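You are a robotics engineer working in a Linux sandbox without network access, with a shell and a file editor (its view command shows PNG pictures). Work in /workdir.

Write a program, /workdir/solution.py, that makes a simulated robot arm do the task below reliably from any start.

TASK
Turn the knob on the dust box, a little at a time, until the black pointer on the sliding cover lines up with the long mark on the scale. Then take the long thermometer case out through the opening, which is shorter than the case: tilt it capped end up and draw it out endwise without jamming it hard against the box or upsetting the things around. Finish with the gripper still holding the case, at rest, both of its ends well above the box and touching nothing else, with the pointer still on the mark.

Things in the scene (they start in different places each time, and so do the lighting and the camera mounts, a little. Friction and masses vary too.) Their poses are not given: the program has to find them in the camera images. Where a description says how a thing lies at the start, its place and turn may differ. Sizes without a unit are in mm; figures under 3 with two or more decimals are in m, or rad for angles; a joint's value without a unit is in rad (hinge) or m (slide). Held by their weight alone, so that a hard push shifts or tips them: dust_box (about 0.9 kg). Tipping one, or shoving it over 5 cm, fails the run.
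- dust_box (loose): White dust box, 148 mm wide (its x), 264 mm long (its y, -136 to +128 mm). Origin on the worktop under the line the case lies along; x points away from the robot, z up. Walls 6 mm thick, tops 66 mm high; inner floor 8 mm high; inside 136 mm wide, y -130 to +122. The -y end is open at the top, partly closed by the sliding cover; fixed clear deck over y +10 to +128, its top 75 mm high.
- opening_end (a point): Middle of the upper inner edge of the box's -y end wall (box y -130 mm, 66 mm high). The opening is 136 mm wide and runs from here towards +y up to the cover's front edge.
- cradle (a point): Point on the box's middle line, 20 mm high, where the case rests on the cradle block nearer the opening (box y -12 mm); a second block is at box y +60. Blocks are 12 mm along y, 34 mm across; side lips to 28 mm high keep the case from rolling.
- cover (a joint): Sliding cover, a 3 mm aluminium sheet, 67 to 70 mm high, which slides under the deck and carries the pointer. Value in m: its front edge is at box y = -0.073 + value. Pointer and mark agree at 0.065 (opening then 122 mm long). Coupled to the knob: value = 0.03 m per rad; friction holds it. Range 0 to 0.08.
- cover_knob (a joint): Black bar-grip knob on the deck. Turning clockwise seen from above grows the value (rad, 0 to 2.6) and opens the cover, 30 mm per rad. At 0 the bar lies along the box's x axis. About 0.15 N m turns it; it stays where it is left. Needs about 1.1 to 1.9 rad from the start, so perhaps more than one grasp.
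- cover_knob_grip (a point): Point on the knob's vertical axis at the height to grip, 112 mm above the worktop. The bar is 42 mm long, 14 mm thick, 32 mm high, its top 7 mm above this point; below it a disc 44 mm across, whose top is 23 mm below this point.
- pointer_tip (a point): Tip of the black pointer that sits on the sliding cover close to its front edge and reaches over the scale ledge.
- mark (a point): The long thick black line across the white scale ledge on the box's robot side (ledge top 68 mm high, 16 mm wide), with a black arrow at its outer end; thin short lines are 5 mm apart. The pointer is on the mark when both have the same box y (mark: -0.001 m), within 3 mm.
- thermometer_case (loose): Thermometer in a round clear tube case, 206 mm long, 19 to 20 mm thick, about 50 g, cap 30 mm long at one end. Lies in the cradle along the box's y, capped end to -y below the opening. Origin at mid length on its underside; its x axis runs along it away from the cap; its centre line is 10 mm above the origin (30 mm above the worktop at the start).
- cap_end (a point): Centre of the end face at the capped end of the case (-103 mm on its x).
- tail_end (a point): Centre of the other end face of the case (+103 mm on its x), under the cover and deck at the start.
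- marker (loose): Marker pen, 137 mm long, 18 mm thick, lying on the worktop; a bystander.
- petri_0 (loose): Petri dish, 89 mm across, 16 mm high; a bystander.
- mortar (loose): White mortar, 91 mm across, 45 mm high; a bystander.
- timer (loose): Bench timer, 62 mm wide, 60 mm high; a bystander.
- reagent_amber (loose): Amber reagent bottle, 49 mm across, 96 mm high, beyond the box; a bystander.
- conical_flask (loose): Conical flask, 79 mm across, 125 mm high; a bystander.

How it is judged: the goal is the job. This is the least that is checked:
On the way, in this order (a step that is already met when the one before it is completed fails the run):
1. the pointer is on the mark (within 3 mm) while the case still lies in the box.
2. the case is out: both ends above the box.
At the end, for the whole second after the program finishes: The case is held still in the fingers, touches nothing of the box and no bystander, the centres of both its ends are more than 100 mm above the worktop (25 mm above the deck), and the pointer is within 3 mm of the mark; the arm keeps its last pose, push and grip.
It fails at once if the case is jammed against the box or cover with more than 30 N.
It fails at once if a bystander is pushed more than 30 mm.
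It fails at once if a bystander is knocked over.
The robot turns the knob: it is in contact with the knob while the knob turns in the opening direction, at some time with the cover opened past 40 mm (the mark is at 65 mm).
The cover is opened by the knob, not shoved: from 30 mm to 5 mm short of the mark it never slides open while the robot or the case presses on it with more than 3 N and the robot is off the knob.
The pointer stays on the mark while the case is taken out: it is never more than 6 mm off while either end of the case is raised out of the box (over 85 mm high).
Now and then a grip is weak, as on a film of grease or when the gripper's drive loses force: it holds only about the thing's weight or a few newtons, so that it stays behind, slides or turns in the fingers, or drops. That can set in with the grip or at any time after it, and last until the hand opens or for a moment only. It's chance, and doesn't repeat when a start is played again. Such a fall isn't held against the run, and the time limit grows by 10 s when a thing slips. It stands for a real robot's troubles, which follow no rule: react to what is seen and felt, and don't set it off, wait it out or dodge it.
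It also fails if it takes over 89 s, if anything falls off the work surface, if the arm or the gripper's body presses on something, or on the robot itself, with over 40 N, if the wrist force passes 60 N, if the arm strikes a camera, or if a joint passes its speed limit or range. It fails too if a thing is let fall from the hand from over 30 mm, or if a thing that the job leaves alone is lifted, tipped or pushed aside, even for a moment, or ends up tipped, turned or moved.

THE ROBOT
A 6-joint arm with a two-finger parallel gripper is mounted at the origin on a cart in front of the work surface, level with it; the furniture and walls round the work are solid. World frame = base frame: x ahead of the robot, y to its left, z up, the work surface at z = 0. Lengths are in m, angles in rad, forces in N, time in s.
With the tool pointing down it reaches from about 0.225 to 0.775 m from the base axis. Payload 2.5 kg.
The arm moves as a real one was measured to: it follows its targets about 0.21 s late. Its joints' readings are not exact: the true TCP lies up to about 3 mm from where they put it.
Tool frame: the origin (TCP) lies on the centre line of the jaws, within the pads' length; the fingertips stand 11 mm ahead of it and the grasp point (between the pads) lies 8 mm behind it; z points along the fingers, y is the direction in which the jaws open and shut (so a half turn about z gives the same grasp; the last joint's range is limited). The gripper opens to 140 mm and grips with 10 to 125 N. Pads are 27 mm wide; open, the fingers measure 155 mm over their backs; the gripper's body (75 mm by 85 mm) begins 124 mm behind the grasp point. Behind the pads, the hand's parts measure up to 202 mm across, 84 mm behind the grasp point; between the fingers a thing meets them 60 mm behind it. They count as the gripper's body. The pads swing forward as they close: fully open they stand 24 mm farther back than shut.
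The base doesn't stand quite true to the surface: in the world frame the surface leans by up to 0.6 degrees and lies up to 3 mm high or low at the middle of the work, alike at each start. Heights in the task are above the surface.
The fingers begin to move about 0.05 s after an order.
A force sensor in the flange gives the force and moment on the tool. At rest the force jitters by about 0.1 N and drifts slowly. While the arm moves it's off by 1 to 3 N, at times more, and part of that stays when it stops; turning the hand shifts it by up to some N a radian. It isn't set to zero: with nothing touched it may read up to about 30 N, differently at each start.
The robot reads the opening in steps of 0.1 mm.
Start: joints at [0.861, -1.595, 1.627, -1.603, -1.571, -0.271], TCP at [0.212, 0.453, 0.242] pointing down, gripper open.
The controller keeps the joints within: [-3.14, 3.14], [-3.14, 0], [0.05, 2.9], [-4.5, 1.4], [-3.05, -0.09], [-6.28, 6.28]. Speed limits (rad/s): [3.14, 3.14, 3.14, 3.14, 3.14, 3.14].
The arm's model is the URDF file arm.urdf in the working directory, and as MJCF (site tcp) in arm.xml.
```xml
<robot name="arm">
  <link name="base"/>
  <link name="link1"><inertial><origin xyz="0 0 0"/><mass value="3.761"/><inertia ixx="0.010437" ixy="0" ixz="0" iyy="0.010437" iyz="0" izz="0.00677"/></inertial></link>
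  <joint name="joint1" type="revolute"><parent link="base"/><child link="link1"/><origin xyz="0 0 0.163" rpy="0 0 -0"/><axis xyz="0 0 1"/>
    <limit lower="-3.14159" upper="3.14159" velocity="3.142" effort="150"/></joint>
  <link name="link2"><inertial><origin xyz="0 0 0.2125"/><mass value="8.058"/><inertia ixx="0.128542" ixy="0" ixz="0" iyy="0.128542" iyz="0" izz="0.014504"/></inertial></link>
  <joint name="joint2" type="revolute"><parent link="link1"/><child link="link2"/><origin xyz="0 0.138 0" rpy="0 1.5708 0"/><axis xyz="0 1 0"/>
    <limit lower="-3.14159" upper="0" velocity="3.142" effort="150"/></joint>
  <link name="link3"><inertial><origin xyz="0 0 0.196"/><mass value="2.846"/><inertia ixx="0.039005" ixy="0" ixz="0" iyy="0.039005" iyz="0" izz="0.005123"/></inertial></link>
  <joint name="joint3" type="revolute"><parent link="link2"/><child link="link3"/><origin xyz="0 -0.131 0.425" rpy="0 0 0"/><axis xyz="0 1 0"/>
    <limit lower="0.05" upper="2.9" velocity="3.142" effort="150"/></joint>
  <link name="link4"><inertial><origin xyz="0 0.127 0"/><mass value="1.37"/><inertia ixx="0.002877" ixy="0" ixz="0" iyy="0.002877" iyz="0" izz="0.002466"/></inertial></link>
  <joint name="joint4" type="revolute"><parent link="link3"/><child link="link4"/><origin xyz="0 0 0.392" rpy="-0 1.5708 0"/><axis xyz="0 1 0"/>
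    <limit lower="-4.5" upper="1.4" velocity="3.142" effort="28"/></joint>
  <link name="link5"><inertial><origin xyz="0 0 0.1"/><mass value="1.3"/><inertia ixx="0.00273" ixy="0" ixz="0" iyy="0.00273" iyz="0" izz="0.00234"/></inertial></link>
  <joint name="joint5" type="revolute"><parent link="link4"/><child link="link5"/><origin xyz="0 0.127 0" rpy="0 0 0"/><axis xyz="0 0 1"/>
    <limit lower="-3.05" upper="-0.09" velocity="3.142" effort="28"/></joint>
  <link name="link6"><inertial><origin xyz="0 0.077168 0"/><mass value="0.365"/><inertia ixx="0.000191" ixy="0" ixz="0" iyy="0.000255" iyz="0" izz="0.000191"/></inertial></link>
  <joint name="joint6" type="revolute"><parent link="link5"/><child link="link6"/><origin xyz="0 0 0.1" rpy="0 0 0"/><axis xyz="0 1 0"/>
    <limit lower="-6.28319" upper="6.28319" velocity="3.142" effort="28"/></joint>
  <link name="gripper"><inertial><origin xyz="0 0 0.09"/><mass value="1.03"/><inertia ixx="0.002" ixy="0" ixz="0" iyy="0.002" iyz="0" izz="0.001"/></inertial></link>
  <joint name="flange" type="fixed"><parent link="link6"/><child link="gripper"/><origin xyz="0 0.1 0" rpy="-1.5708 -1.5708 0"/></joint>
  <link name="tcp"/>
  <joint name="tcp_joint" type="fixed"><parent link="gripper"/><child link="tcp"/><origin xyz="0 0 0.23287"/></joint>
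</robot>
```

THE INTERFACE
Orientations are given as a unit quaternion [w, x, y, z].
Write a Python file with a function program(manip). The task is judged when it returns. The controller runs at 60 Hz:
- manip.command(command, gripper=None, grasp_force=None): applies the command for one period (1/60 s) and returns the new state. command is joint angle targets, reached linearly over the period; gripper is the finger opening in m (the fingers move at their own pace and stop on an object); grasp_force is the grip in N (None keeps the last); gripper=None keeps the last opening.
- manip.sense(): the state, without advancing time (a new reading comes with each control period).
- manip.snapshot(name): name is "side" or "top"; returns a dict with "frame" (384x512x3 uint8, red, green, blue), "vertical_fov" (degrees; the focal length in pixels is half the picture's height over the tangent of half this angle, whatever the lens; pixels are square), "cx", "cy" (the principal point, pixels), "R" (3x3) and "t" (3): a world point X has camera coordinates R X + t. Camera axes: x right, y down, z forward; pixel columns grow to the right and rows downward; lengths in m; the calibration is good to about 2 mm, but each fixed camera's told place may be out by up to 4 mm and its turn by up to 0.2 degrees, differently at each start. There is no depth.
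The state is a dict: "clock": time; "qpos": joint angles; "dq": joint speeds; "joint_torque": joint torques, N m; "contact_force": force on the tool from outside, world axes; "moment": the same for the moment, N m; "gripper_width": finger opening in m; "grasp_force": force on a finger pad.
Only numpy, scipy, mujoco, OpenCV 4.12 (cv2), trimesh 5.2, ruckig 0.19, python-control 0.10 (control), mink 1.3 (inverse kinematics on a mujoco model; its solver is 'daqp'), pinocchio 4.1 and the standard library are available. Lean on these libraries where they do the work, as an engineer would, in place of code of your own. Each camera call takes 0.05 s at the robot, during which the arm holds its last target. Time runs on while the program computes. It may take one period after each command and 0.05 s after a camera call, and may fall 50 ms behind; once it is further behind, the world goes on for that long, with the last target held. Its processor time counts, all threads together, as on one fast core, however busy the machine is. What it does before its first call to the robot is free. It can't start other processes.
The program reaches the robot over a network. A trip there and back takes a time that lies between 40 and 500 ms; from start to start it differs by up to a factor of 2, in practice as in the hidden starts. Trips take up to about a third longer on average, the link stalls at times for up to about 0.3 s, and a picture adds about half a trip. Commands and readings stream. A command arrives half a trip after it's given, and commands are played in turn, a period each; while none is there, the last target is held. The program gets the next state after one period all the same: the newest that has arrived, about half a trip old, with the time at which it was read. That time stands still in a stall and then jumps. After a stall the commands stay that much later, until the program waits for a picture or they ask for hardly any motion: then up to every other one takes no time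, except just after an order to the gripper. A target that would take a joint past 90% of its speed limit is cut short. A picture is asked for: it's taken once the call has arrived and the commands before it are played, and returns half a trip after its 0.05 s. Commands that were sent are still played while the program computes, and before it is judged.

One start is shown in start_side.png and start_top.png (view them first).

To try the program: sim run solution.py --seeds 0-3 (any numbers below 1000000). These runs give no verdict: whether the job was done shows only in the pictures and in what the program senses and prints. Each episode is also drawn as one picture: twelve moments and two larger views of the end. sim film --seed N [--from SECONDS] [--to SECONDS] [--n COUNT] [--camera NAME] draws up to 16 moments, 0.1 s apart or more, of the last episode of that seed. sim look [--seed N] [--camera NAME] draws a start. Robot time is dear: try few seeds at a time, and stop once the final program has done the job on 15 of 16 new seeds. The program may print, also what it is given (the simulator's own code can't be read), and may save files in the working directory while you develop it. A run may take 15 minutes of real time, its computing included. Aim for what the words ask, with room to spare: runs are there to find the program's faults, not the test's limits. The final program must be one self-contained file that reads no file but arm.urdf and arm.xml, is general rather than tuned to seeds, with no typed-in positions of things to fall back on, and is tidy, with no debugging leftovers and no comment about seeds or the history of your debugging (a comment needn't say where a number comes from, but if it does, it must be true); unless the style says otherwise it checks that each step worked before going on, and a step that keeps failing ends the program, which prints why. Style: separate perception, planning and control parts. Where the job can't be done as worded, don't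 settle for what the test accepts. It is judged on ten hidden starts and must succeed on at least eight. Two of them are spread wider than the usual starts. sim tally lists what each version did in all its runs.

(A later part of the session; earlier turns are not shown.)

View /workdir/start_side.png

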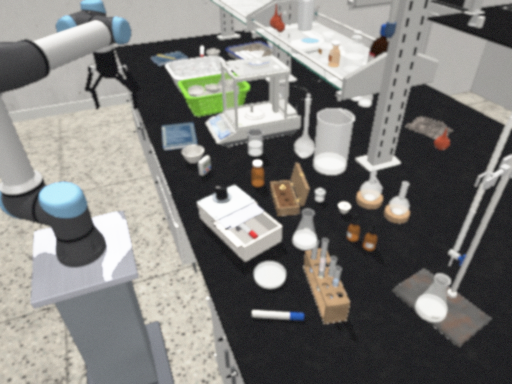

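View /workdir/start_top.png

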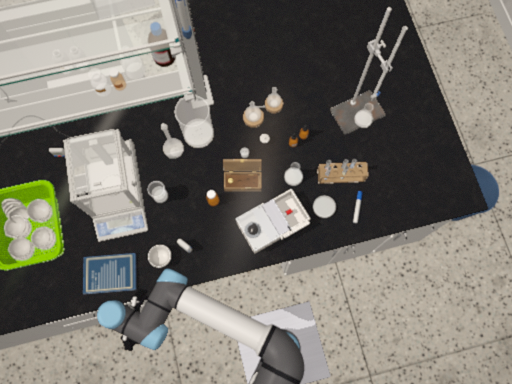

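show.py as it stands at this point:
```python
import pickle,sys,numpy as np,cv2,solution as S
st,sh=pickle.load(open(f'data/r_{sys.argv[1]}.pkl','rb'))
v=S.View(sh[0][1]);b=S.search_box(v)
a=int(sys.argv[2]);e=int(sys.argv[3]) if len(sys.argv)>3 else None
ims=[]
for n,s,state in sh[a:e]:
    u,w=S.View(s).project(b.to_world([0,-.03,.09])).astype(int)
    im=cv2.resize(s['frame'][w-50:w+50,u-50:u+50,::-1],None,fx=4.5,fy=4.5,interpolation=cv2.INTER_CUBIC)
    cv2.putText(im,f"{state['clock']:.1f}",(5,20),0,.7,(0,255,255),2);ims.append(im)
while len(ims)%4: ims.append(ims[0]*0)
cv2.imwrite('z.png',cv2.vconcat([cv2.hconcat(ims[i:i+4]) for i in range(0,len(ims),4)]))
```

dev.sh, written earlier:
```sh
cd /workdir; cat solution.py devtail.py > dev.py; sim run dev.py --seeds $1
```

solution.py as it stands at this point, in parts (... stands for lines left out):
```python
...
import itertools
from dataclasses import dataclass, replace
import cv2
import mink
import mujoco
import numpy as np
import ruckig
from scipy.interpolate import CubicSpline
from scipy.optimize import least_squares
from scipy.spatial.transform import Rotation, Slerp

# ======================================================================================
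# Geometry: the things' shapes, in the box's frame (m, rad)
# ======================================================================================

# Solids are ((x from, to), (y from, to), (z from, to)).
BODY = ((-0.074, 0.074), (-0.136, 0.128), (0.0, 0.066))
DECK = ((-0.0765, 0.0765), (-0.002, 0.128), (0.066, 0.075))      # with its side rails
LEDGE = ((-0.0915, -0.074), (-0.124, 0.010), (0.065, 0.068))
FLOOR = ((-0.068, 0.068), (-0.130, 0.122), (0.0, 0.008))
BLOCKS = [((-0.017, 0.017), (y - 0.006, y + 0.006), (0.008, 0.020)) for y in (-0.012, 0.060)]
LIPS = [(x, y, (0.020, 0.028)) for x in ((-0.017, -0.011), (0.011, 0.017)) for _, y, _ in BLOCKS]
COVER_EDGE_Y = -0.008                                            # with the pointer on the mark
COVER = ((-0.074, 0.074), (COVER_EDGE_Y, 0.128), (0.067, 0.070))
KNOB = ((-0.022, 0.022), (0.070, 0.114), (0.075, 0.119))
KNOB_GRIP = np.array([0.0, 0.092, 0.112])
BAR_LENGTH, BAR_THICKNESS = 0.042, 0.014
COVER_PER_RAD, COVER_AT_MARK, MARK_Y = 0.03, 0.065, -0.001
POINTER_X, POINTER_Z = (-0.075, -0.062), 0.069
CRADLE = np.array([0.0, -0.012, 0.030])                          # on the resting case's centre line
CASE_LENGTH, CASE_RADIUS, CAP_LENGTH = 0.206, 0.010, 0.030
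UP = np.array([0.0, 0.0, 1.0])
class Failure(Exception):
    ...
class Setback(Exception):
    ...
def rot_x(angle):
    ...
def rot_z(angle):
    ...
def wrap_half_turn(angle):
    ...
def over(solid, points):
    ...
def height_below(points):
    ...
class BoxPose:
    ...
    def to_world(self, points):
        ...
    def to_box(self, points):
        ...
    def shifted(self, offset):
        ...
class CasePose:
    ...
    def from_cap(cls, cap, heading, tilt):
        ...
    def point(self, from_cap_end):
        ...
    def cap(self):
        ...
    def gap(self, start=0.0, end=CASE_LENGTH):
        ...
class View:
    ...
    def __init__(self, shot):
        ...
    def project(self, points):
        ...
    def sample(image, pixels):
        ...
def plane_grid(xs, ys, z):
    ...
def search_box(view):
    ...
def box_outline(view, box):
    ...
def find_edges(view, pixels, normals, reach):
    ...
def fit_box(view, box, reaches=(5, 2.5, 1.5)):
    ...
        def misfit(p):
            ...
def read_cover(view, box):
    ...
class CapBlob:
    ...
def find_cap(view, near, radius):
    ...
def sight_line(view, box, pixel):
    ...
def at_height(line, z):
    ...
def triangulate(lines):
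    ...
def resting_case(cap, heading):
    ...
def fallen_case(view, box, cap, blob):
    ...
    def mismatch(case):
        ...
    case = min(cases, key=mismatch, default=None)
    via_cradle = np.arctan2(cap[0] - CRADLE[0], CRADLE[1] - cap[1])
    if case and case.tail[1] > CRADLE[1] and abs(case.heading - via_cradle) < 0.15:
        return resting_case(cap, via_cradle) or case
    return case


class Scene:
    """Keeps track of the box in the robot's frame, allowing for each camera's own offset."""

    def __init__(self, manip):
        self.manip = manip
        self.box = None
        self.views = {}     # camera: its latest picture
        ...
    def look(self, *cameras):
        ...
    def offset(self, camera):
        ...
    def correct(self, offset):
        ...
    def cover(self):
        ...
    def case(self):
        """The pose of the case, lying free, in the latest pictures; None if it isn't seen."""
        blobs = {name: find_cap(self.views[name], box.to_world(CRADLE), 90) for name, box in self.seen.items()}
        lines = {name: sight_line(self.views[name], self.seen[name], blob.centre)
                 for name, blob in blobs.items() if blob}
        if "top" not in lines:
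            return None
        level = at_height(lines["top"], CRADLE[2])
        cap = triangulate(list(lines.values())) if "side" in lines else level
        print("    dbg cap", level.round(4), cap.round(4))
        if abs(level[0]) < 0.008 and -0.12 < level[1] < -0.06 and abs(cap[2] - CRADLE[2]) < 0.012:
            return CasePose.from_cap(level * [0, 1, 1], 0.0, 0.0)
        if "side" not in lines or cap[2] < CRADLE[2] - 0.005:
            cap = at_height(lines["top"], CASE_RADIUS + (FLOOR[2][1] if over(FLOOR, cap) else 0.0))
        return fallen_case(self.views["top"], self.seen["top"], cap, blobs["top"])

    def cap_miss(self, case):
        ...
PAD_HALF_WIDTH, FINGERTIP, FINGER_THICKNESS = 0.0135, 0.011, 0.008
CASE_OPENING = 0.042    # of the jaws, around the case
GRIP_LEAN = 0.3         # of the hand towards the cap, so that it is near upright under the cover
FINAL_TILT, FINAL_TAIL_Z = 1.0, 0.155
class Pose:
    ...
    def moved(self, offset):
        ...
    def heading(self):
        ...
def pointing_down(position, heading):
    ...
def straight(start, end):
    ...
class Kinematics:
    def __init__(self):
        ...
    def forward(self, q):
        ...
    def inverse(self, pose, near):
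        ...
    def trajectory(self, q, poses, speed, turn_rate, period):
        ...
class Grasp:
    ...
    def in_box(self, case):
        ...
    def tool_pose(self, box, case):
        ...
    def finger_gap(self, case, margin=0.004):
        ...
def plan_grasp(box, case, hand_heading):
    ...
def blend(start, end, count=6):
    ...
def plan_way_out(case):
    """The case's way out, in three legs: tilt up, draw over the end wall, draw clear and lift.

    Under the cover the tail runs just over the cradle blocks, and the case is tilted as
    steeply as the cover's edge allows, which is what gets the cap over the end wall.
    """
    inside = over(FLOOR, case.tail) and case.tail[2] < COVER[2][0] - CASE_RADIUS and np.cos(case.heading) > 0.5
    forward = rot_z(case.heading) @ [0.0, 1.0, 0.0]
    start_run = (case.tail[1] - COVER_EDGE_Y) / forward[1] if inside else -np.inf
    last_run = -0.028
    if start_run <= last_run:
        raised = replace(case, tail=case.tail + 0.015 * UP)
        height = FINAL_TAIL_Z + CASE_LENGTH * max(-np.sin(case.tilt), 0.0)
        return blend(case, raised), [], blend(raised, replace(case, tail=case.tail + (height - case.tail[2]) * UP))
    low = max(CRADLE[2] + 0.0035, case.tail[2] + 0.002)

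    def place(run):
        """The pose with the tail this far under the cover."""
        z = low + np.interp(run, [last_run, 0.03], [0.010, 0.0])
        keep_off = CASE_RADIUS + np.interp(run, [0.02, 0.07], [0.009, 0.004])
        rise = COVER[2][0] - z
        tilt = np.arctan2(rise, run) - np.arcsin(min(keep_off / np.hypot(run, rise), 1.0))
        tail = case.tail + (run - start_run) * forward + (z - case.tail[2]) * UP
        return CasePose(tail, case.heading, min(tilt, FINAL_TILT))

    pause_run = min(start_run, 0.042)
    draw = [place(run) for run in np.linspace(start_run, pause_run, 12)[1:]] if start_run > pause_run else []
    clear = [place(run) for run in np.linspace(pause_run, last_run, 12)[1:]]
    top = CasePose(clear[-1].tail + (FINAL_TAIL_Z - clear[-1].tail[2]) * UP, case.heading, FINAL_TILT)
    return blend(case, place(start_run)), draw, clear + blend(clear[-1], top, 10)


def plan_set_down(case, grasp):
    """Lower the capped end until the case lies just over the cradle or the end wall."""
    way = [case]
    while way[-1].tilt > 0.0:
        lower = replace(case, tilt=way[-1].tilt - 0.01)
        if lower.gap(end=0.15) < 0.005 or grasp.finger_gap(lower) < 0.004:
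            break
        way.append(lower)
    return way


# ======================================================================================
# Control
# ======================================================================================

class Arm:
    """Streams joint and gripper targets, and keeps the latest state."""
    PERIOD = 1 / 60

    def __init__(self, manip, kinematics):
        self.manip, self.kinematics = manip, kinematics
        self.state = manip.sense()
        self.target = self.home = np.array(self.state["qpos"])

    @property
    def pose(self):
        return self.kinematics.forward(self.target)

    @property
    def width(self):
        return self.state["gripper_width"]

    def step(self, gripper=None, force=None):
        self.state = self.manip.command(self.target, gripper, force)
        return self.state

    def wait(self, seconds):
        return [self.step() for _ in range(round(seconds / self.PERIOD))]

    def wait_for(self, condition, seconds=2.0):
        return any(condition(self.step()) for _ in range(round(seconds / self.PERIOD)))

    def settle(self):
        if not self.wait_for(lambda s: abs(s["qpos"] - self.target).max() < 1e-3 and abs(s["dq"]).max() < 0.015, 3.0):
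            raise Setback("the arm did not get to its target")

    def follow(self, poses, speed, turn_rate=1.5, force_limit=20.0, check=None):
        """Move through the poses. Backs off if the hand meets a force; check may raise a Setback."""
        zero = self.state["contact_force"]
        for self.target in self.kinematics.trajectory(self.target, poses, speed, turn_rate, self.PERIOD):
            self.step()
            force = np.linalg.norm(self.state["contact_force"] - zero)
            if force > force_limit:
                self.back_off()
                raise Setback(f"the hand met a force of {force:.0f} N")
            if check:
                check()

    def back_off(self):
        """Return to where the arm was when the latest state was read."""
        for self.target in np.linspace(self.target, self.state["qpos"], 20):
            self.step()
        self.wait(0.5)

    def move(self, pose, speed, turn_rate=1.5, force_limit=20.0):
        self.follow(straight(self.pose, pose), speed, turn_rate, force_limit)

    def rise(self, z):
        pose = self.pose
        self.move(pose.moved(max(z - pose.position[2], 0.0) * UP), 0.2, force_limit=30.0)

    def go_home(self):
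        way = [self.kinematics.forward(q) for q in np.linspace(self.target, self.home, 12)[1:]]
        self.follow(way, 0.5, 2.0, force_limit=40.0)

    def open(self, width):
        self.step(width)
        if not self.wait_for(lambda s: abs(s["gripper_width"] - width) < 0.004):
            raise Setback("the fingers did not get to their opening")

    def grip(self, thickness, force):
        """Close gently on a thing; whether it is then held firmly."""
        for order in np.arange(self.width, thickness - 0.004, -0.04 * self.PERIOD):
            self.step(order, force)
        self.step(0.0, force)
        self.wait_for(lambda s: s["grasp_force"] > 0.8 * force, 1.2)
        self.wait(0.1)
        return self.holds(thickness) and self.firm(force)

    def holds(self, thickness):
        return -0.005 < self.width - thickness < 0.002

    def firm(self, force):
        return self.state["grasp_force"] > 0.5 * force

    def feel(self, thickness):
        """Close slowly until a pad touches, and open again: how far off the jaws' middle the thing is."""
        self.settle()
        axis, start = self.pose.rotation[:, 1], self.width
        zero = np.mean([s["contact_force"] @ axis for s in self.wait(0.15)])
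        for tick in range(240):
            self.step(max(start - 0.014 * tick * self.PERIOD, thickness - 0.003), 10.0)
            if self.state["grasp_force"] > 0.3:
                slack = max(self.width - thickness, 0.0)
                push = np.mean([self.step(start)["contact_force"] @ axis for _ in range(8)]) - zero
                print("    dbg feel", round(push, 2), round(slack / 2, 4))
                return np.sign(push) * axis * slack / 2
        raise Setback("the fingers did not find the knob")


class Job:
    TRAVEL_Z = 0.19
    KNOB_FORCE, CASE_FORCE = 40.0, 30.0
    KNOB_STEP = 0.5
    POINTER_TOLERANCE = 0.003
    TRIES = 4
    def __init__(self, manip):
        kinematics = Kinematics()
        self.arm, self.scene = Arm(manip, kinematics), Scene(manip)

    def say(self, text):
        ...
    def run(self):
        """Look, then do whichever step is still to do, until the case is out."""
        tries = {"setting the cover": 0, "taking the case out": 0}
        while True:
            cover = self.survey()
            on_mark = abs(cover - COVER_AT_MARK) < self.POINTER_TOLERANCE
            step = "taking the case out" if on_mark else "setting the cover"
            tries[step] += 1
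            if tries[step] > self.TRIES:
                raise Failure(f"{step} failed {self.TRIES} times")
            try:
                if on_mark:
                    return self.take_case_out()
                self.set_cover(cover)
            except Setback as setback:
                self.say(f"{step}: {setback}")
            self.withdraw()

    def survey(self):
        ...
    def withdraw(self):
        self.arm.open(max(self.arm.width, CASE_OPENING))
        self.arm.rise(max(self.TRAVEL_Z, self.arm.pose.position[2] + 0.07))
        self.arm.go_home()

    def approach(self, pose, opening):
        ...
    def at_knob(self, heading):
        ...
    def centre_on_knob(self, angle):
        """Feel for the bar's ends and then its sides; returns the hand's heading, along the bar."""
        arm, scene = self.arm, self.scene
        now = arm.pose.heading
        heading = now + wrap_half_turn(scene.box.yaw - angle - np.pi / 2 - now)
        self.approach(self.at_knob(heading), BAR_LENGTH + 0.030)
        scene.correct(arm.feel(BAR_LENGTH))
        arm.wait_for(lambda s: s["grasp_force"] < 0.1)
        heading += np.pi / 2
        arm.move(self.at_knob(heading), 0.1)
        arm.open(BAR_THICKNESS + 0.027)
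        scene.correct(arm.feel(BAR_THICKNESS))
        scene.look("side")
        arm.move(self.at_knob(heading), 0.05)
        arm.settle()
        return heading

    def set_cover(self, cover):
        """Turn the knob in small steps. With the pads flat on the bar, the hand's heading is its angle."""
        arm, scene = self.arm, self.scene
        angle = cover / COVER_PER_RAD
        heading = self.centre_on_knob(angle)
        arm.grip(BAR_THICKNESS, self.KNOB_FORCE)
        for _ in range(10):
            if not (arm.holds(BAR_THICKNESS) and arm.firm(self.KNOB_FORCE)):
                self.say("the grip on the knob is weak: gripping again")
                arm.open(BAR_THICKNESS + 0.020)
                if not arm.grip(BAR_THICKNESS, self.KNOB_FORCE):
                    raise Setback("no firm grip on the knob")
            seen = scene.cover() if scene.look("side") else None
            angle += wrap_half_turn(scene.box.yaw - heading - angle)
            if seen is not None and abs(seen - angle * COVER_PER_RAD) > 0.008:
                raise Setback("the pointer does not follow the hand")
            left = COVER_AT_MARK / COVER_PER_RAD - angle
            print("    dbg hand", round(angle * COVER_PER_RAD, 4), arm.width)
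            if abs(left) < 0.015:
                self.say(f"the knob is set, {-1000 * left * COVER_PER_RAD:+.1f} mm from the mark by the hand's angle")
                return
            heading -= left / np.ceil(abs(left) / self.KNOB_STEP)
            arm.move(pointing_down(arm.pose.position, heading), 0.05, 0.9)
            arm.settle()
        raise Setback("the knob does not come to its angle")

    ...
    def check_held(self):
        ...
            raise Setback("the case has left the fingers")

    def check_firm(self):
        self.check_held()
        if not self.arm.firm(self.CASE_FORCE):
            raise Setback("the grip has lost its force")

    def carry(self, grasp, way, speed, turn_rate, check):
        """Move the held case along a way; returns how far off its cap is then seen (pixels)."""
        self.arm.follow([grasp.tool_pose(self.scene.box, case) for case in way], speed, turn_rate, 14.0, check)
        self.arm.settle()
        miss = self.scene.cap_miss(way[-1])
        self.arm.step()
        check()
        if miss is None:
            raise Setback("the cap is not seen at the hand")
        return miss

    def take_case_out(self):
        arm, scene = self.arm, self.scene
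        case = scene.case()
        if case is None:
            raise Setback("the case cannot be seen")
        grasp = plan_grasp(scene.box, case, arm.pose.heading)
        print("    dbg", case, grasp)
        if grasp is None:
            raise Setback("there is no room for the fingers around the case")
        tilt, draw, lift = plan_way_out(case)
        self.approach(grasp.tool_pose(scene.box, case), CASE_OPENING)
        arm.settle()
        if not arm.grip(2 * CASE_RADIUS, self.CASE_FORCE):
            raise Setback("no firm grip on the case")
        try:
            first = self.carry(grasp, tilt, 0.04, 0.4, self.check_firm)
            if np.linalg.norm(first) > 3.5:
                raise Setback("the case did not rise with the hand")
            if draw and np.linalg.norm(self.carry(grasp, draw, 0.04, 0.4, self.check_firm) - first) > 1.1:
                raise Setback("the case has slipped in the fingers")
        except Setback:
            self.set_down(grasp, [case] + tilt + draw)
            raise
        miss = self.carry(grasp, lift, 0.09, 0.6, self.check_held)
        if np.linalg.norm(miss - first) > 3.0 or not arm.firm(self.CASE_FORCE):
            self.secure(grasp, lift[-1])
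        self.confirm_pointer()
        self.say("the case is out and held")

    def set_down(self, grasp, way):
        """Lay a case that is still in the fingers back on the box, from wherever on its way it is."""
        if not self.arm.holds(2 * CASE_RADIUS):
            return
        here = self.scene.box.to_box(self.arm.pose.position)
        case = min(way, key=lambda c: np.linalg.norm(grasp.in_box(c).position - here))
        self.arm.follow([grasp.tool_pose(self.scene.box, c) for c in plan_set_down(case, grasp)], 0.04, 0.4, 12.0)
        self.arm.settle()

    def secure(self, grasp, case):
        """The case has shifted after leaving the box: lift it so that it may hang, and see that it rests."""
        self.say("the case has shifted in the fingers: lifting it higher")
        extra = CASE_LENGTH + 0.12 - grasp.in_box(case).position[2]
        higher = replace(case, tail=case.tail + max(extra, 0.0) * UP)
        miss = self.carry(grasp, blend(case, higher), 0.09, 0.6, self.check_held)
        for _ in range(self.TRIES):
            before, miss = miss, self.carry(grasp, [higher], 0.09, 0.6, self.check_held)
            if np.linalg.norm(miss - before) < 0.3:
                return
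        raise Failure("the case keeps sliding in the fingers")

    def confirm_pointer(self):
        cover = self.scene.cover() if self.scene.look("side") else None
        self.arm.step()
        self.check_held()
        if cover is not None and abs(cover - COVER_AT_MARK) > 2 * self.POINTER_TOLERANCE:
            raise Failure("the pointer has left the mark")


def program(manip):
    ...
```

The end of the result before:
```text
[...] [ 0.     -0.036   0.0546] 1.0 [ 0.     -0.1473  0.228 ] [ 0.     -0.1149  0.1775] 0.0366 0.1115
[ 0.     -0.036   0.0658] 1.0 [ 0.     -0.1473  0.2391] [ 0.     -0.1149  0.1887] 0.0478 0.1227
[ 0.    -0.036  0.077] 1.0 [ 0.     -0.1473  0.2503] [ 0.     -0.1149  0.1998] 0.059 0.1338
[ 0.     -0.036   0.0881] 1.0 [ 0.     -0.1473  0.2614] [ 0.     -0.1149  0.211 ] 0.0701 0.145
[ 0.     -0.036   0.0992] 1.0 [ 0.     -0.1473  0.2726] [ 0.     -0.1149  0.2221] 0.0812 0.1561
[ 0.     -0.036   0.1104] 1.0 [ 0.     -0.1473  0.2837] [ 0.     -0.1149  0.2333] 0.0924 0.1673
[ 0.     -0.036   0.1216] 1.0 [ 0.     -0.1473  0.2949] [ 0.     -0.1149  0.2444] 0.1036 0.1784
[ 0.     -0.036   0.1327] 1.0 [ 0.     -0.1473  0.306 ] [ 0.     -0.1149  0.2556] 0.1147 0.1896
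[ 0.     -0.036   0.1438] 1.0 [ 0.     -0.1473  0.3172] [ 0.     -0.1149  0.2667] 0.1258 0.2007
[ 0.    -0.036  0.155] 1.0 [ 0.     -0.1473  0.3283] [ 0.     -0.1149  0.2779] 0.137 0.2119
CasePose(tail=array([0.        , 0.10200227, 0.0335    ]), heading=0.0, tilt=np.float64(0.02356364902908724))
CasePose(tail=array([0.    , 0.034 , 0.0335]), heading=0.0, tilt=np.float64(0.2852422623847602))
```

```bash
cd /workdir; sed -i 's/last_run = -0.028/last_run = -0.024/' solution.py; time sh dev.sh 1-4
```

```text
seed 1: ran (41.7 s)
  peaks (forces smoothed over 0.04 s; joint_speed as a share of its limit): {'wrist_N': 4.98, 'joint_speed': 0.47}
  printed:
        dbg cover {'top': 0.021635746924810552, 'side': 0.01850227832718008}
      0.0 s  the pointer is seen -43.4 mm from the mark
        dbg BoxPose(x=np.float64(0.5383319990868843), y=np.float64(0.1813608986097926), yaw=np.float64(0.26719818677935825)) {'top': array([ 0.00228907, -0.00383522,  0.        ]), 'side': array([-0.00228907,  0.00383522,  0.        ])}
        dbg feel -3.14 0.0026
        dbg feel -2.6 0.0024
        dbg cover {'side': 0.01889695089764374}
        dbg hand 0.021 0.012015
        dbg cover {'side': 0.03414211601141229}
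        dbg hand 0.0357 0.012015
        dbg cover {'side': 0.048930439927092055}
        dbg hand 0.0503 0.012015
        dbg cover {'side': 0.06304638505410003}
        dbg hand 0.065 0.012015
     20.7 s  the knob is set, -0.0 mm from the mark by the hand's angle
        dbg cover {'top': 0.06542543924501473, 'side': 0.0632342798360103}
     23.6 s  the pointer is seen +0.4 mm from the mark
        dbg BoxPose(x=np.float64(0.5364699578599805), y=np.float64(0.18124129916260234), yaw=np.float64(0.24773856247071374)) {'top': array([-0.00111489, -0.00482516,  0.        ]), 'side': array([-0.00569303,  0.00284527,  0.        ])}
        dbg cap [-0.003  -0.0884  0.03  ] [-0.0056 -0.0877  0.0367]
        dbg CasePose(tail=array([-0.        ,  0.10264812,  0.03      ]), heading=0.0, tilt=0.0) Grasp(from_cap_end=0.06, lean=0.3, lift=0.0, flipped=np.False_)
        dbg miss [-0.68  0.22]
        dbg miss [0.11 0.  ]
        dbg miss [-1.14 -0.27]
        dbg cover {'side': 0.06417389825965149}
     40.1 s  the case is out and held
    log a41959
seed 2: ran (40.68 s)
  peaks (forces smoothed over 0.04 s; joint_speed as a share of its limit): {'wrist_N': 4.63, 'joint_speed': 0.47}
  printed:
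        dbg cover {'top': 0.015670571960320415, 'side': 0.01218817570705033}
      0.0 s  the pointer is seen -49.3 mm from the mark
        dbg BoxPose(x=np.float64(0.5630919790061496), y=np.float64(-0.0028982719156160673), yaw=np.float64(-0.24454094484500152)) {'top': array([-0.00156324,  0.00318264,  0.        ]), 'side': array([ 0.00156324, -0.00318264,  0.        ])}
        dbg feel -2.47 0.0025
        dbg feel -2.79 0.0064
        dbg cover {'side': 0.011754047255724286}
        dbg hand 0.015 0.012015
        dbg cover {'side': 0.025075647516346812}
        dbg hand 0.0274 0.012015
        dbg cover {'side': 0.03724471945037194}
        dbg hand 0.0399 0.012015
        dbg cover {'side': 0.04977825387956682}
        dbg hand 0.0524 0.012015
        dbg cover {'side': 0.0625137465006092}
        dbg hand 0.0649 0.012015
     20.8 s  the knob is set, -0.1 mm from the mark by the hand's angle
        dbg cover {'top': 0.06263179277078089, 'side': 0.062863475771004}
     23.8 s  the pointer is seen -2.4 mm from the mark
        dbg BoxPose(x=np.float64(0.5586454747144832), y=np.float64(-0.005238363894202546), yaw=np.float64(-0.26615010622894)) {'top': array([-0.0077729 ,  0.00032721,  0.        ]), 'side': array([-0.00464641, -0.00603807,  0.        ])}
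        dbg cap [-0.0037 -0.0858  0.03  ] [-0.0037 -0.0855  0.0368]
        dbg CasePose(tail=array([-0.        ,  0.10515995,  0.03      ]), heading=0.0, tilt=0.0) Grasp(from_cap_end=0.06, lean=0.3, lift=0.0, flipped=np.False_)
        dbg miss [-0.22  0.26]
        dbg miss [-0.3  0.4]
        dbg miss [-0.75 -0.56]
        dbg cover {'side': 0.06305552300587536}
     39.2 s  the case is out and held
    log 59f6fb
seed 3: ran (37.5 s, 0.05 s of it while the program computed)
  peaks (forces smoothed over 0.04 s; joint_speed as a share of its limit): {'wrist_N': 3.65, 'joint_speed': 0.47}
  printed:
        dbg cover {'top': 0.024573581180474112, 'side': 0.022179094350666215}
      0.0 s  the pointer is seen -40.4 mm from the mark
        dbg BoxPose(x=np.float64(0.5157875072881094), y=np.float64(0.054075938783250455), yaw=np.float64(0.046106391558051275)) {'top': array([0.00110118, 0.0001975 , 0.        ]), 'side': array([-0.00110118, -0.0001975 ,  0.        ])}
        dbg feel -2.55 0.0071
        dbg feel 1.88 0.0014
        dbg cover {'side': 0.025395827692747265}
        dbg hand 0.0246 0.012015
        dbg cover {'side': 0.039172644678401744}
        dbg hand 0.038 0.012015
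        dbg cover {'side': 0.05226341346031173}
        dbg hand 0.0515 0.012015
        dbg cover {'side': 0.06423503612164864}
        dbg hand 0.065 0.012015
     18.1 s  the knob is set, -0.0 mm from the mark by the hand's angle
        dbg cover {'top': 0.06489977250279333, 'side': 0.06391490944135199}
     20.9 s  the pointer is seen -0.1 mm from the mark
        dbg BoxPose(x=np.float64(0.510985675451219), y=np.float64(0.05813731530842104), yaw=np.float64(0.048574036533107254)) {'top': array([-0.00301127,  0.00621754,  0.        ]), 'side': array([-0.00521363,  0.00582255,  0.        ])}
        dbg cap [-0.0034 -0.0881  0.03  ] [-0.006  -0.0875  0.0379]
        dbg CasePose(tail=array([-0.        ,  0.10287535,  0.03      ]), heading=0.0, tilt=0.0) Grasp(from_cap_end=0.06, lean=0.3, lift=0.0, flipped=np.False_)
        dbg miss [-1.06  0.45]
        dbg miss [-1.34 -0.12]
        dbg miss [-0.88 -0.64]
        dbg cover {'side': 0.06401067824171172}
     36.0 s  the case is out and held
    log b912bd
seed 4: ran (41.75 s, 0.1 s of it while the program computed)
  peaks (forces smoothed over 0.04 s; joint_speed as a share of its limit): {'wrist_N': 4.8, 'joint_speed': 0.47}
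  printed:
        dbg cover {'top': 0.026663128446089666, 'side': 0.02580994710096192}
      0.0 s  the pointer is seen -38.3 mm from the mark
        dbg BoxPose(x=np.float64(0.5140442562463892), y=np.float64(0.14087964807994438), yaw=np.float64(-0.2568125999944063)) {'top': array([ 1.64563159e-03, -4.86042549e-05,  0.00000000e+00]), 'side': array([-1.64563159e-03,  4.86042549e-05,  0.00000000e+00])}
        dbg feel -2.08 0.0009
        dbg feel 1.69 0.001
        dbg cover {'side': 0.029699668703659095}
        dbg hand 0.0267 0.012015
        dbg cover {'side': 0.04177029865117157}
        dbg hand 0.0394 0.012015
        dbg cover {'side': 0.05437303947682956}
        dbg hand 0.0522 0.012015
        dbg cover {'side': 0.06772524560436062}
        dbg hand 0.065 0.012015
     20.6 s  the knob is set, +0.0 mm from the mark by the hand's angle
        dbg cover {'top': 0.0640282165584014, 'side': 0.06832524959899938}
     23.6 s  the pointer is seen -1.0 mm from the mark
        dbg BoxPose(x=np.float64(0.5146616726058697), y=np.float64(0.14158378344186193), yaw=np.float64(-0.25705354838699634)) {'top': array([0.00213797, 0.00120349, 0.        ]), 'side': array([-0.0011533,  0.0013007,  0.       ])}
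        dbg cap [-0.0028 -0.0901  0.03  ] [-0.0028 -0.0901  0.03  ]
        dbg CasePose(tail=array([-0.        ,  0.10085838,  0.03      ]), heading=0.0, tilt=0.0) Grasp(from_cap_end=0.06, lean=0.3, lift=0.0, flipped=np.False_)
        dbg miss [-0.29  0.23]
        dbg miss [-0.34  0.12]
        dbg miss [-0.36  0.29]
        dbg cover {'side': 0.06793604950326144}
     40.2 s  the case is out and held
    log c4b921
seed 1 drawn, picture: /workdir/pics/film_15_1.png
seed 2 drawn, picture: /workdir/pics/film_15_2.png
seed 3 drawn, picture: /workdir/pics/film_15_3.png
seed 4 drawn, picture: /workdir/pics/film_15_4.png
4 run

real	2m39.592s
user	0m0.079s
sys	0m0.032s
```

```bash
cd /workdir; python - <<'E'
s=open('solution.py').read()
def R(a,b):
    global s
    assert s.count(a)==1,a
    s=s.replace(a,b)
R("(-0.0765, 0.0765), (-0.002, 0.128), (0.066, 0.075))      #","(-0.078, 0.078), (-0.002, 0.128), (0.066, 0.075))        #")
R("-0.0915","-0.090")
R("BAR_LENGTH + 0.030","BAR_LENGTH + 0.036")
R("BAR_THICKNESS + 0.027","BAR_THICKNESS + 0.032")
R("    POINTER_TOLERANCE = 0.003\n","    POINTER_TOLERANCE = 0.0045      # for the cameras' coarse check of what the hand has set\n")
R("        self.arm, self.scene = Arm(manip, kinematics), Scene(manip)\n","        self.arm, self.scene = Arm(manip, kinematics), Scene(manip)\n        self.knob_set = False\n")
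R("on_mark = abs(","on_mark = self.knob_set and abs(")
R("        angle = cover / COVER_PER_RAD\n","        self.knob_set = False\n        angle = cover / COVER_PER_RAD\n")
R("by the hand's angle\")\n","by the hand's angle\")\n                self.knob_set = True\n")
R("> 2 * self.POINTER_TOLERANCE","> 0.008")
a=s.index("    def carry(");b=s.index("    def confirm_pointer")
s=s[:a]+'''    def carry(self, grasp, way, speed, turn_rate, check):
        """Move the held case along a way; returns how far off its cap is then seen (pixels)."""
        self.arm.follow([grasp.tool_pose(self.scene.box, case) for case in way], speed, turn_rate, 14.0, check)
        self.arm.settle()
        miss = self.scene.cap_miss(way[-1])
        self.arm.step()
        check()
        return miss

    def take_case_out(self):
        arm, scene = self.arm, self.scene
        case = scene.case()
        if case is None:
            raise Setback("the case cannot be seen")
        grasp = plan_grasp(scene.box, case, arm.pose.heading)
        print("    dbg", case, grasp)
        if grasp is None:
            raise Setback("there is no room for the fingers around the case")
        tilt, draw, lift = plan_way_out(case)
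        self.approach(grasp.tool_pose(scene.box, case), CASE_OPENING)
        arm.settle()
        if not arm.grip(2 * CASE_RADIUS, self.CASE_FORCE):
            raise Setback("no firm grip on the case")
        try:
            first = self.carry(grasp, tilt, 0.04, 0.4, self.check_firm)
            if not agree(first, 0.0, 3.5):
                raise Setback("the case did not rise with the hand")
            if draw and not agree(self.carry(grasp, draw, 0.04, 0.4, self.check_firm), first, 1.1):
                raise Setback("the case has slipped in the fingers")
            last = self.carry(grasp, lift, 0.09, 0.6, self.check_held)
        except Setback:
            self.set_down(grasp, [case] + tilt + draw, lift)
            raise
        if not (agree(last, first, 3.0) and arm.firm(self.CASE_FORCE)):
            self.secure(grasp, lift[-1])
        self.confirm_pointer()
        self.say("the case is out and held")

    def set_down(self, grasp, low_way, high_way):
        """Lay a case that is still in the fingers back on the box, from wherever on its way it is."""
        if not self.arm.holds(2 * CASE_RADIUS):
            return
        way, here = low_way + high_way, self.scene.box.to_box(self.arm.pose.position)
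        at = int(np.argmin([np.linalg.norm(grasp.in_box(case).position - here) for case in way]))
        back = way[len(low_way):at][::-1] + plan_set_down(way[min(at, len(low_way) - 1)], grasp)
        self.arm.follow([grasp.tool_pose(self.scene.box, case) for case in back], 0.05, 0.4, 20.0)
        self.arm.settle()

    def secure(self, grasp, case):
        """The case has shifted after leaving the box: lift it so that it may hang, and see that it rests."""
        self.say("the case has shifted in the fingers: lifting it higher")
        extra = CASE_LENGTH + 0.12 - grasp.in_box(case).position[2]
        higher = replace(case, tail=case.tail + max(extra, 0.0) * UP)
        miss = self.carry(grasp, blend(case, higher), 0.09, 0.6, self.check_held)
        for _ in range(self.TRIES):
            before, miss = miss, self.carry(grasp, [higher], 0.09, 0.6, self.check_held)
            if agree(miss, before, 0.3):
                return
        raise Failure("the case is not seen to come to rest in the fingers")

'''+s[b:]
R('''        self.arm.open(max(self.arm.width, CASE_OPENING))''','''        if self.arm.state["grasp_force"] > 0.1 and self.arm.pose.position[2] > self.TRAVEL_Z:
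            raise Failure("the case cannot be put down safely")
        self.arm.open(max(self.arm.width, CASE_OPENING))''')
R('''class Scene:''','''def agree(a, b, pixels):
    """Whether two sightings were both made and lie this close."""
    return a is not None and b is not None and np.linalg.norm(a - b) < pixels


class Scene:''')
open('solution.py','w').write(s)
E
python - <<'E' | grep -v cover
import pickle,glob,numpy as np,time
import solution as S
class M:
    def snapshot(s,n): return dict(s.d[:2])[n]
for fn in sorted(glob.glob('data/g_*')):
    m=M();m.d=pickle.load(open(fn,'rb'));sc=S.Scene(m);sc.look('top','side');c=sc.case();print(round(sc.seen['top'].yaw-sc.seen['side'].yaw,4),sc.offsets['top'].round(4))
E
python show.py b912bd 6
```

View /workdir/pics/film_15_3.png

View /workdir/z.png

```text
    dbg cap [-0.0001 -0.0813  0.03  ] [-0.0008 -0.0808  0.0331]
-0.004 [-0.0051  0.002   0.    ]
    dbg cap [-0.0021 -0.0848  0.03  ] [-0.0025 -0.0845  0.0366]
0.0053 [-0.0015  0.0033  0.    ]
    dbg cap [-0.0009 -0.0918  0.03  ] [-0.002  -0.0914  0.0377]
-0.0006 [-0.0005  0.002   0.    ]
    dbg cap [-0.0012 -0.0858  0.03  ] [-0.0028 -0.0855  0.0366]
0.0115 [0.0009 0.0029 0.    ]
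    dbg cap [-0.0008 -0.0821  0.03  ] [-0.0008 -0.0818  0.0344]
-0.0 [-0.0025  0.0007  0.    ]
    dbg cap [-0.0019 -0.0882  0.03  ] [-0.0047 -0.0874  0.0369]
0.0036 [ 0.0027 -0.0039  0.    ]
    dbg cap [-0.0012 -0.0822  0.03  ] [-0.0013 -0.0822  0.0372]
-0.0048 [0.004 0.004 0.   ]
    dbg cap [-0.0007 -0.082   0.03  ] [-0.0013 -0.0818  0.0366]
0.0024 [-0.0035  0.0009  0.    ]
    dbg cap [-0.002  -0.0883  0.03  ] [-0.0046 -0.0877  0.0389]
0.0064 [0.0012 0.0002 0.    ]
    dbg cap [-0.0012 -0.089   0.03  ] [-0.0038 -0.0886  0.0392]
0.0062 [ 0.0017 -0.002   0.    ]
```

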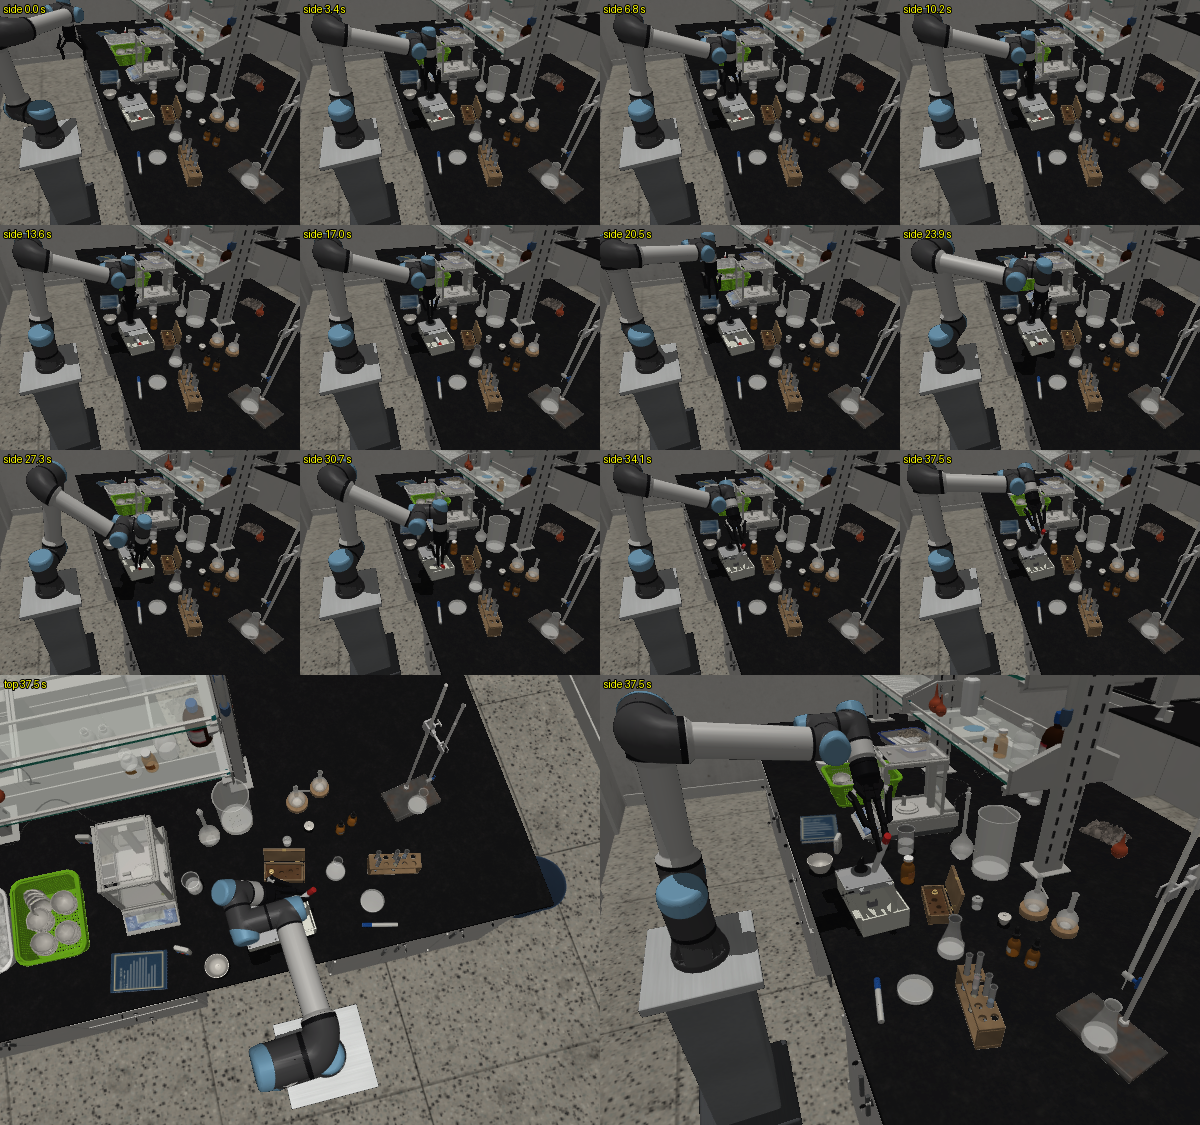

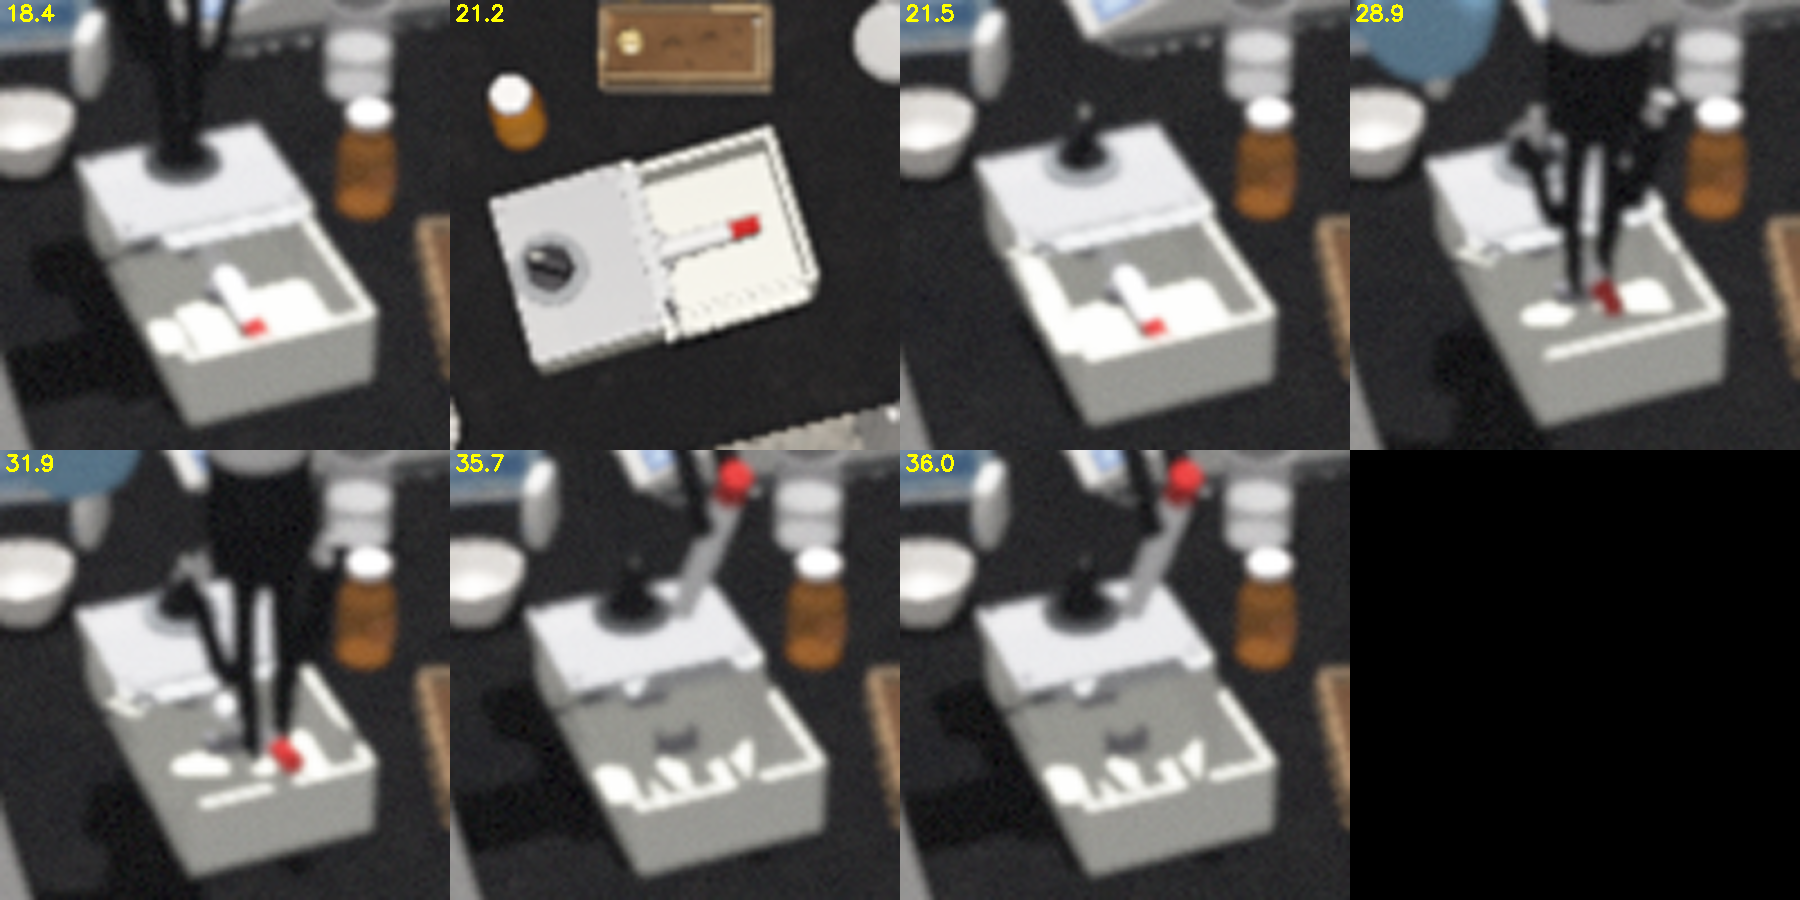

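```bash
cd /workdir; python - <<'E'
s=open('solution.py').read()
a="abs(cap[2] - CRADLE[2]) < 0.012:"
assert a in s
s=s.replace(a,"-0.008 < cap[2] - CRADLE[2] < 0.02:")
open('solution.py','w').write(s)
E
cat > inject.py <<'E'

_K=Kinematics()
_cmd=_Proxy.command
def _inj(s,q,gripper=None,grasp_force=None):
    h=_hl.md5(s.shots[0][1]['t'].tobytes()).hexdigest()[:6]
    kind,z=PLAN.get(h,(None,0))
    st=getattr(s,'st',0)
    if kind and st==0 and gripper==0.0 and grasp_force==30.0: s.st=1;s.n=0
    elif st==1:
        s.n+=1
        if s.n>40 and _K.forward(q).position[2]>z:
            s.st=2; gripper={'drop':0.026,'loose':0.01885,'grease':0.01885}[kind]; print('INJECT',kind,z)
    elif st==2 and gripper is not None: s.st=3
    r=_cmd(s,q,gripper,grasp_force)
    if getattr(s,'st',0)==2 and kind=='grease': r=dict(r,grasp_force=29.0)
    return r
_Proxy.command=_inj
E
cat > inj.sh <<'E'
cd /workdir; (cat solution.py devtail.py inject.py; echo "PLAN=$2") > devinj.py; sim run devinj.py --seeds $1 | grep -v -e "dbg cover" -e "dbg hand" -e "dbg BoxPose"
E
sh inj.sh 1-4 "{'a41959':('drop',0.08),'59f6fb':('grease',0.0),'b912bd':('drop',0.25),'c4b921':('loose',0.065)}"
```

```text
seed 1: ran (56.01 s, 0.26 s of it while the program computed)
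  peaks (forces smoothed over 0.04 s; joint_speed as a share of its limit): {'wrist_N': 6.07, 'joint_speed': 0.49}
  printed:
      0.0 s  the pointer is seen -43.2 mm from the mark
        dbg feel -3.1 0.002
        dbg feel -2.49 0.0018
     21.7 s  the knob is set, -0.1 mm from the mark by the hand's angle
     24.7 s  the pointer is seen -0.0 mm from the mark
        dbg cap [-0.0021 -0.088   0.03  ] [-0.0047 -0.0873  0.0362]
        dbg CasePose(tail=array([-0.       ,  0.1029634,  0.03     ]), heading=0.0, tilt=0.0) Grasp(from_cap_end=0.06, lean=0.3, lift=0.0, flipped=np.False_)
        dbg miss [-0.39  0.26]
    INJECT drop 0.08
     36.8 s  taking the case out: the grip has lost its force
     39.8 s  the pointer is seen -0.1 mm from the mark
        dbg cap [ 0.0097 -0.1356  0.03  ] [-0.002  -0.1323  0.0756]
        dbg CasePose(tail=array([0.00104666, 0.05017177, 0.01920319]), heading=np.float64(-0.016833409982184907), tilt=np.float64(0.29999999999999916)) Grasp(from_cap_end=0.06, lean=0.3, lift=0.0, flipped=np.False_)
        dbg miss [-0.53 -0.57]
        dbg miss [-0.33 -0.5 ]
        dbg miss [-1.44 -0.24]
     54.4 s  the case is out and held
    log a41959
seed 2: ran (42.23 s, 0.06 s of it while the program computed)
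  peaks (forces smoothed over 0.04 s; joint_speed as a share of its limit): {'wrist_N': 5.39, 'joint_speed': 0.47}
  printed:
      0.0 s  the pointer is seen -49.8 mm from the mark
        dbg feel -2.65 0.0013
        dbg feel -3.08 0.0056
     22.0 s  the knob is set, -0.0 mm from the mark by the hand's angle
     25.0 s  the pointer is seen -3.7 mm from the mark
        dbg cap [-0.003  -0.0858  0.03  ] [-0.0031 -0.0855  0.0368]
        dbg CasePose(tail=array([-0.        ,  0.10519637,  0.03      ]), heading=0.0, tilt=0.0) Grasp(from_cap_end=0.06, lean=0.3, lift=0.0, flipped=np.False_)
    INJECT grease 0.0
        dbg miss [ 0.16 -0.68]
        dbg miss [ 0.02 -0.99]
        dbg miss [-0.16 -1.47]
     40.8 s  the case is out and held
    log 59f6fb
seed 3: ran (61.08 s, 0.25 s of it while the program computed)
  peaks (forces smoothed over 0.04 s; joint_speed as a share of its limit): {'wrist_N': 3.76, 'joint_speed': 0.5}
  printed:
      0.0 s  the pointer is seen -40.3 mm from the mark
        dbg feel -2.55 0.0062
        dbg feel 1.9 0.0024
     19.2 s  the knob is set, +0.0 mm from the mark by the hand's angle
     22.0 s  the pointer is seen -0.1 mm from the mark
        dbg cap [-0.0026 -0.0883  0.03  ] [-0.0053 -0.0876  0.0379]
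        dbg CasePose(tail=array([-0.        ,  0.10274282,  0.03      ]), heading=0.0, tilt=0.0) Grasp(from_cap_end=0.06, lean=0.3, lift=0.0, flipped=np.False_)
     28.3 s  taking the case out: the grip has lost its force
     31.6 s  the pointer is seen -0.3 mm from the mark
        dbg cap [-0.0019 -0.0884  0.03  ] [-0.0049 -0.0877  0.0381]
        dbg CasePose(tail=array([-0.        ,  0.10256924,  0.03      ]), heading=0.0, tilt=0.0) Grasp(from_cap_end=0.06, lean=0.3, lift=0.0, flipped=np.False_)
        dbg miss [-0.7   0.24]
        dbg miss [-0.94 -0.18]
    INJECT drop 0.25
     45.5 s  taking the case out: the case has left the fingers
     48.5 s  the pointer is seen -0.2 mm from the mark
        dbg cap [ 0.0043 -0.3335  0.03  ] [ 0.009  -0.3368  0.0132]
        dbg CasePose(tail=array([ 0.00919474, -0.1462988 ,  0.01      ]), heading=np.float64(0.0), tilt=np.float64(-1.1102230246251565e-15)) Grasp(from_cap_end=0.06, lean=0.1, lift=0.007, flipped=np.False_)
        dbg miss [-0.86  0.29]
        dbg miss [-1.11  0.37]
     59.6 s  the case is out and held
    log b912bd
seed 4: ran (54.54 s, 0.23 s of it while the program computed)
  peaks (forces smoothed over 0.04 s; joint_speed as a share of its limit): {'wrist_N': 4.11, 'joint_speed': 0.47}
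  printed:
      0.0 s  the pointer is seen -38.3 mm from the mark
        dbg feel -1.77 0.0002
        dbg feel 1.8 0.0016
     21.4 s  the knob is set, +0.0 mm from the mark by the hand's angle
     24.5 s  the pointer is seen -1.1 mm from the mark
        dbg cap [-0.0022 -0.0901  0.03  ] [-0.0022 -0.0901  0.03  ]
        dbg CasePose(tail=array([-0.        ,  0.10085563,  0.03      ]), heading=0.0, tilt=0.0) Grasp(from_cap_end=0.06, lean=0.3, lift=0.0, flipped=np.False_)
        dbg miss [-0.18  0.22]
    INJECT loose 0.065
     35.4 s  taking the case out: the grip has lost its force
     38.5 s  the pointer is seen -1.0 mm from the mark
        dbg cap [ 0.0086 -0.1288  0.03  ] [-0.0011 -0.1299  0.0748]
        dbg CasePose(tail=array([0.00058936, 0.05254412, 0.0183769 ]), heading=np.float64(-0.00913089150067273), tilt=np.float64(0.29999999999999916)) Grasp(from_cap_end=0.06, lean=0.3, lift=0.0, flipped=np.False_)
        dbg miss [-0.23 -0.38]
        dbg miss [-0.2  -0.49]
        dbg miss [-0.11  0.38]
     53.0 s  the case is out and held
    log c4b921
seed 1 drawn, picture: /workdir/pics/film_19_1.png
seed 2 drawn, picture: /workdir/pics/film_19_2.png
seed 3 drawn, picture: /workdir/pics/film_19_3.png
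seed 4 drawn, picture: /workdir/pics/film_19_4.png
4 run
```

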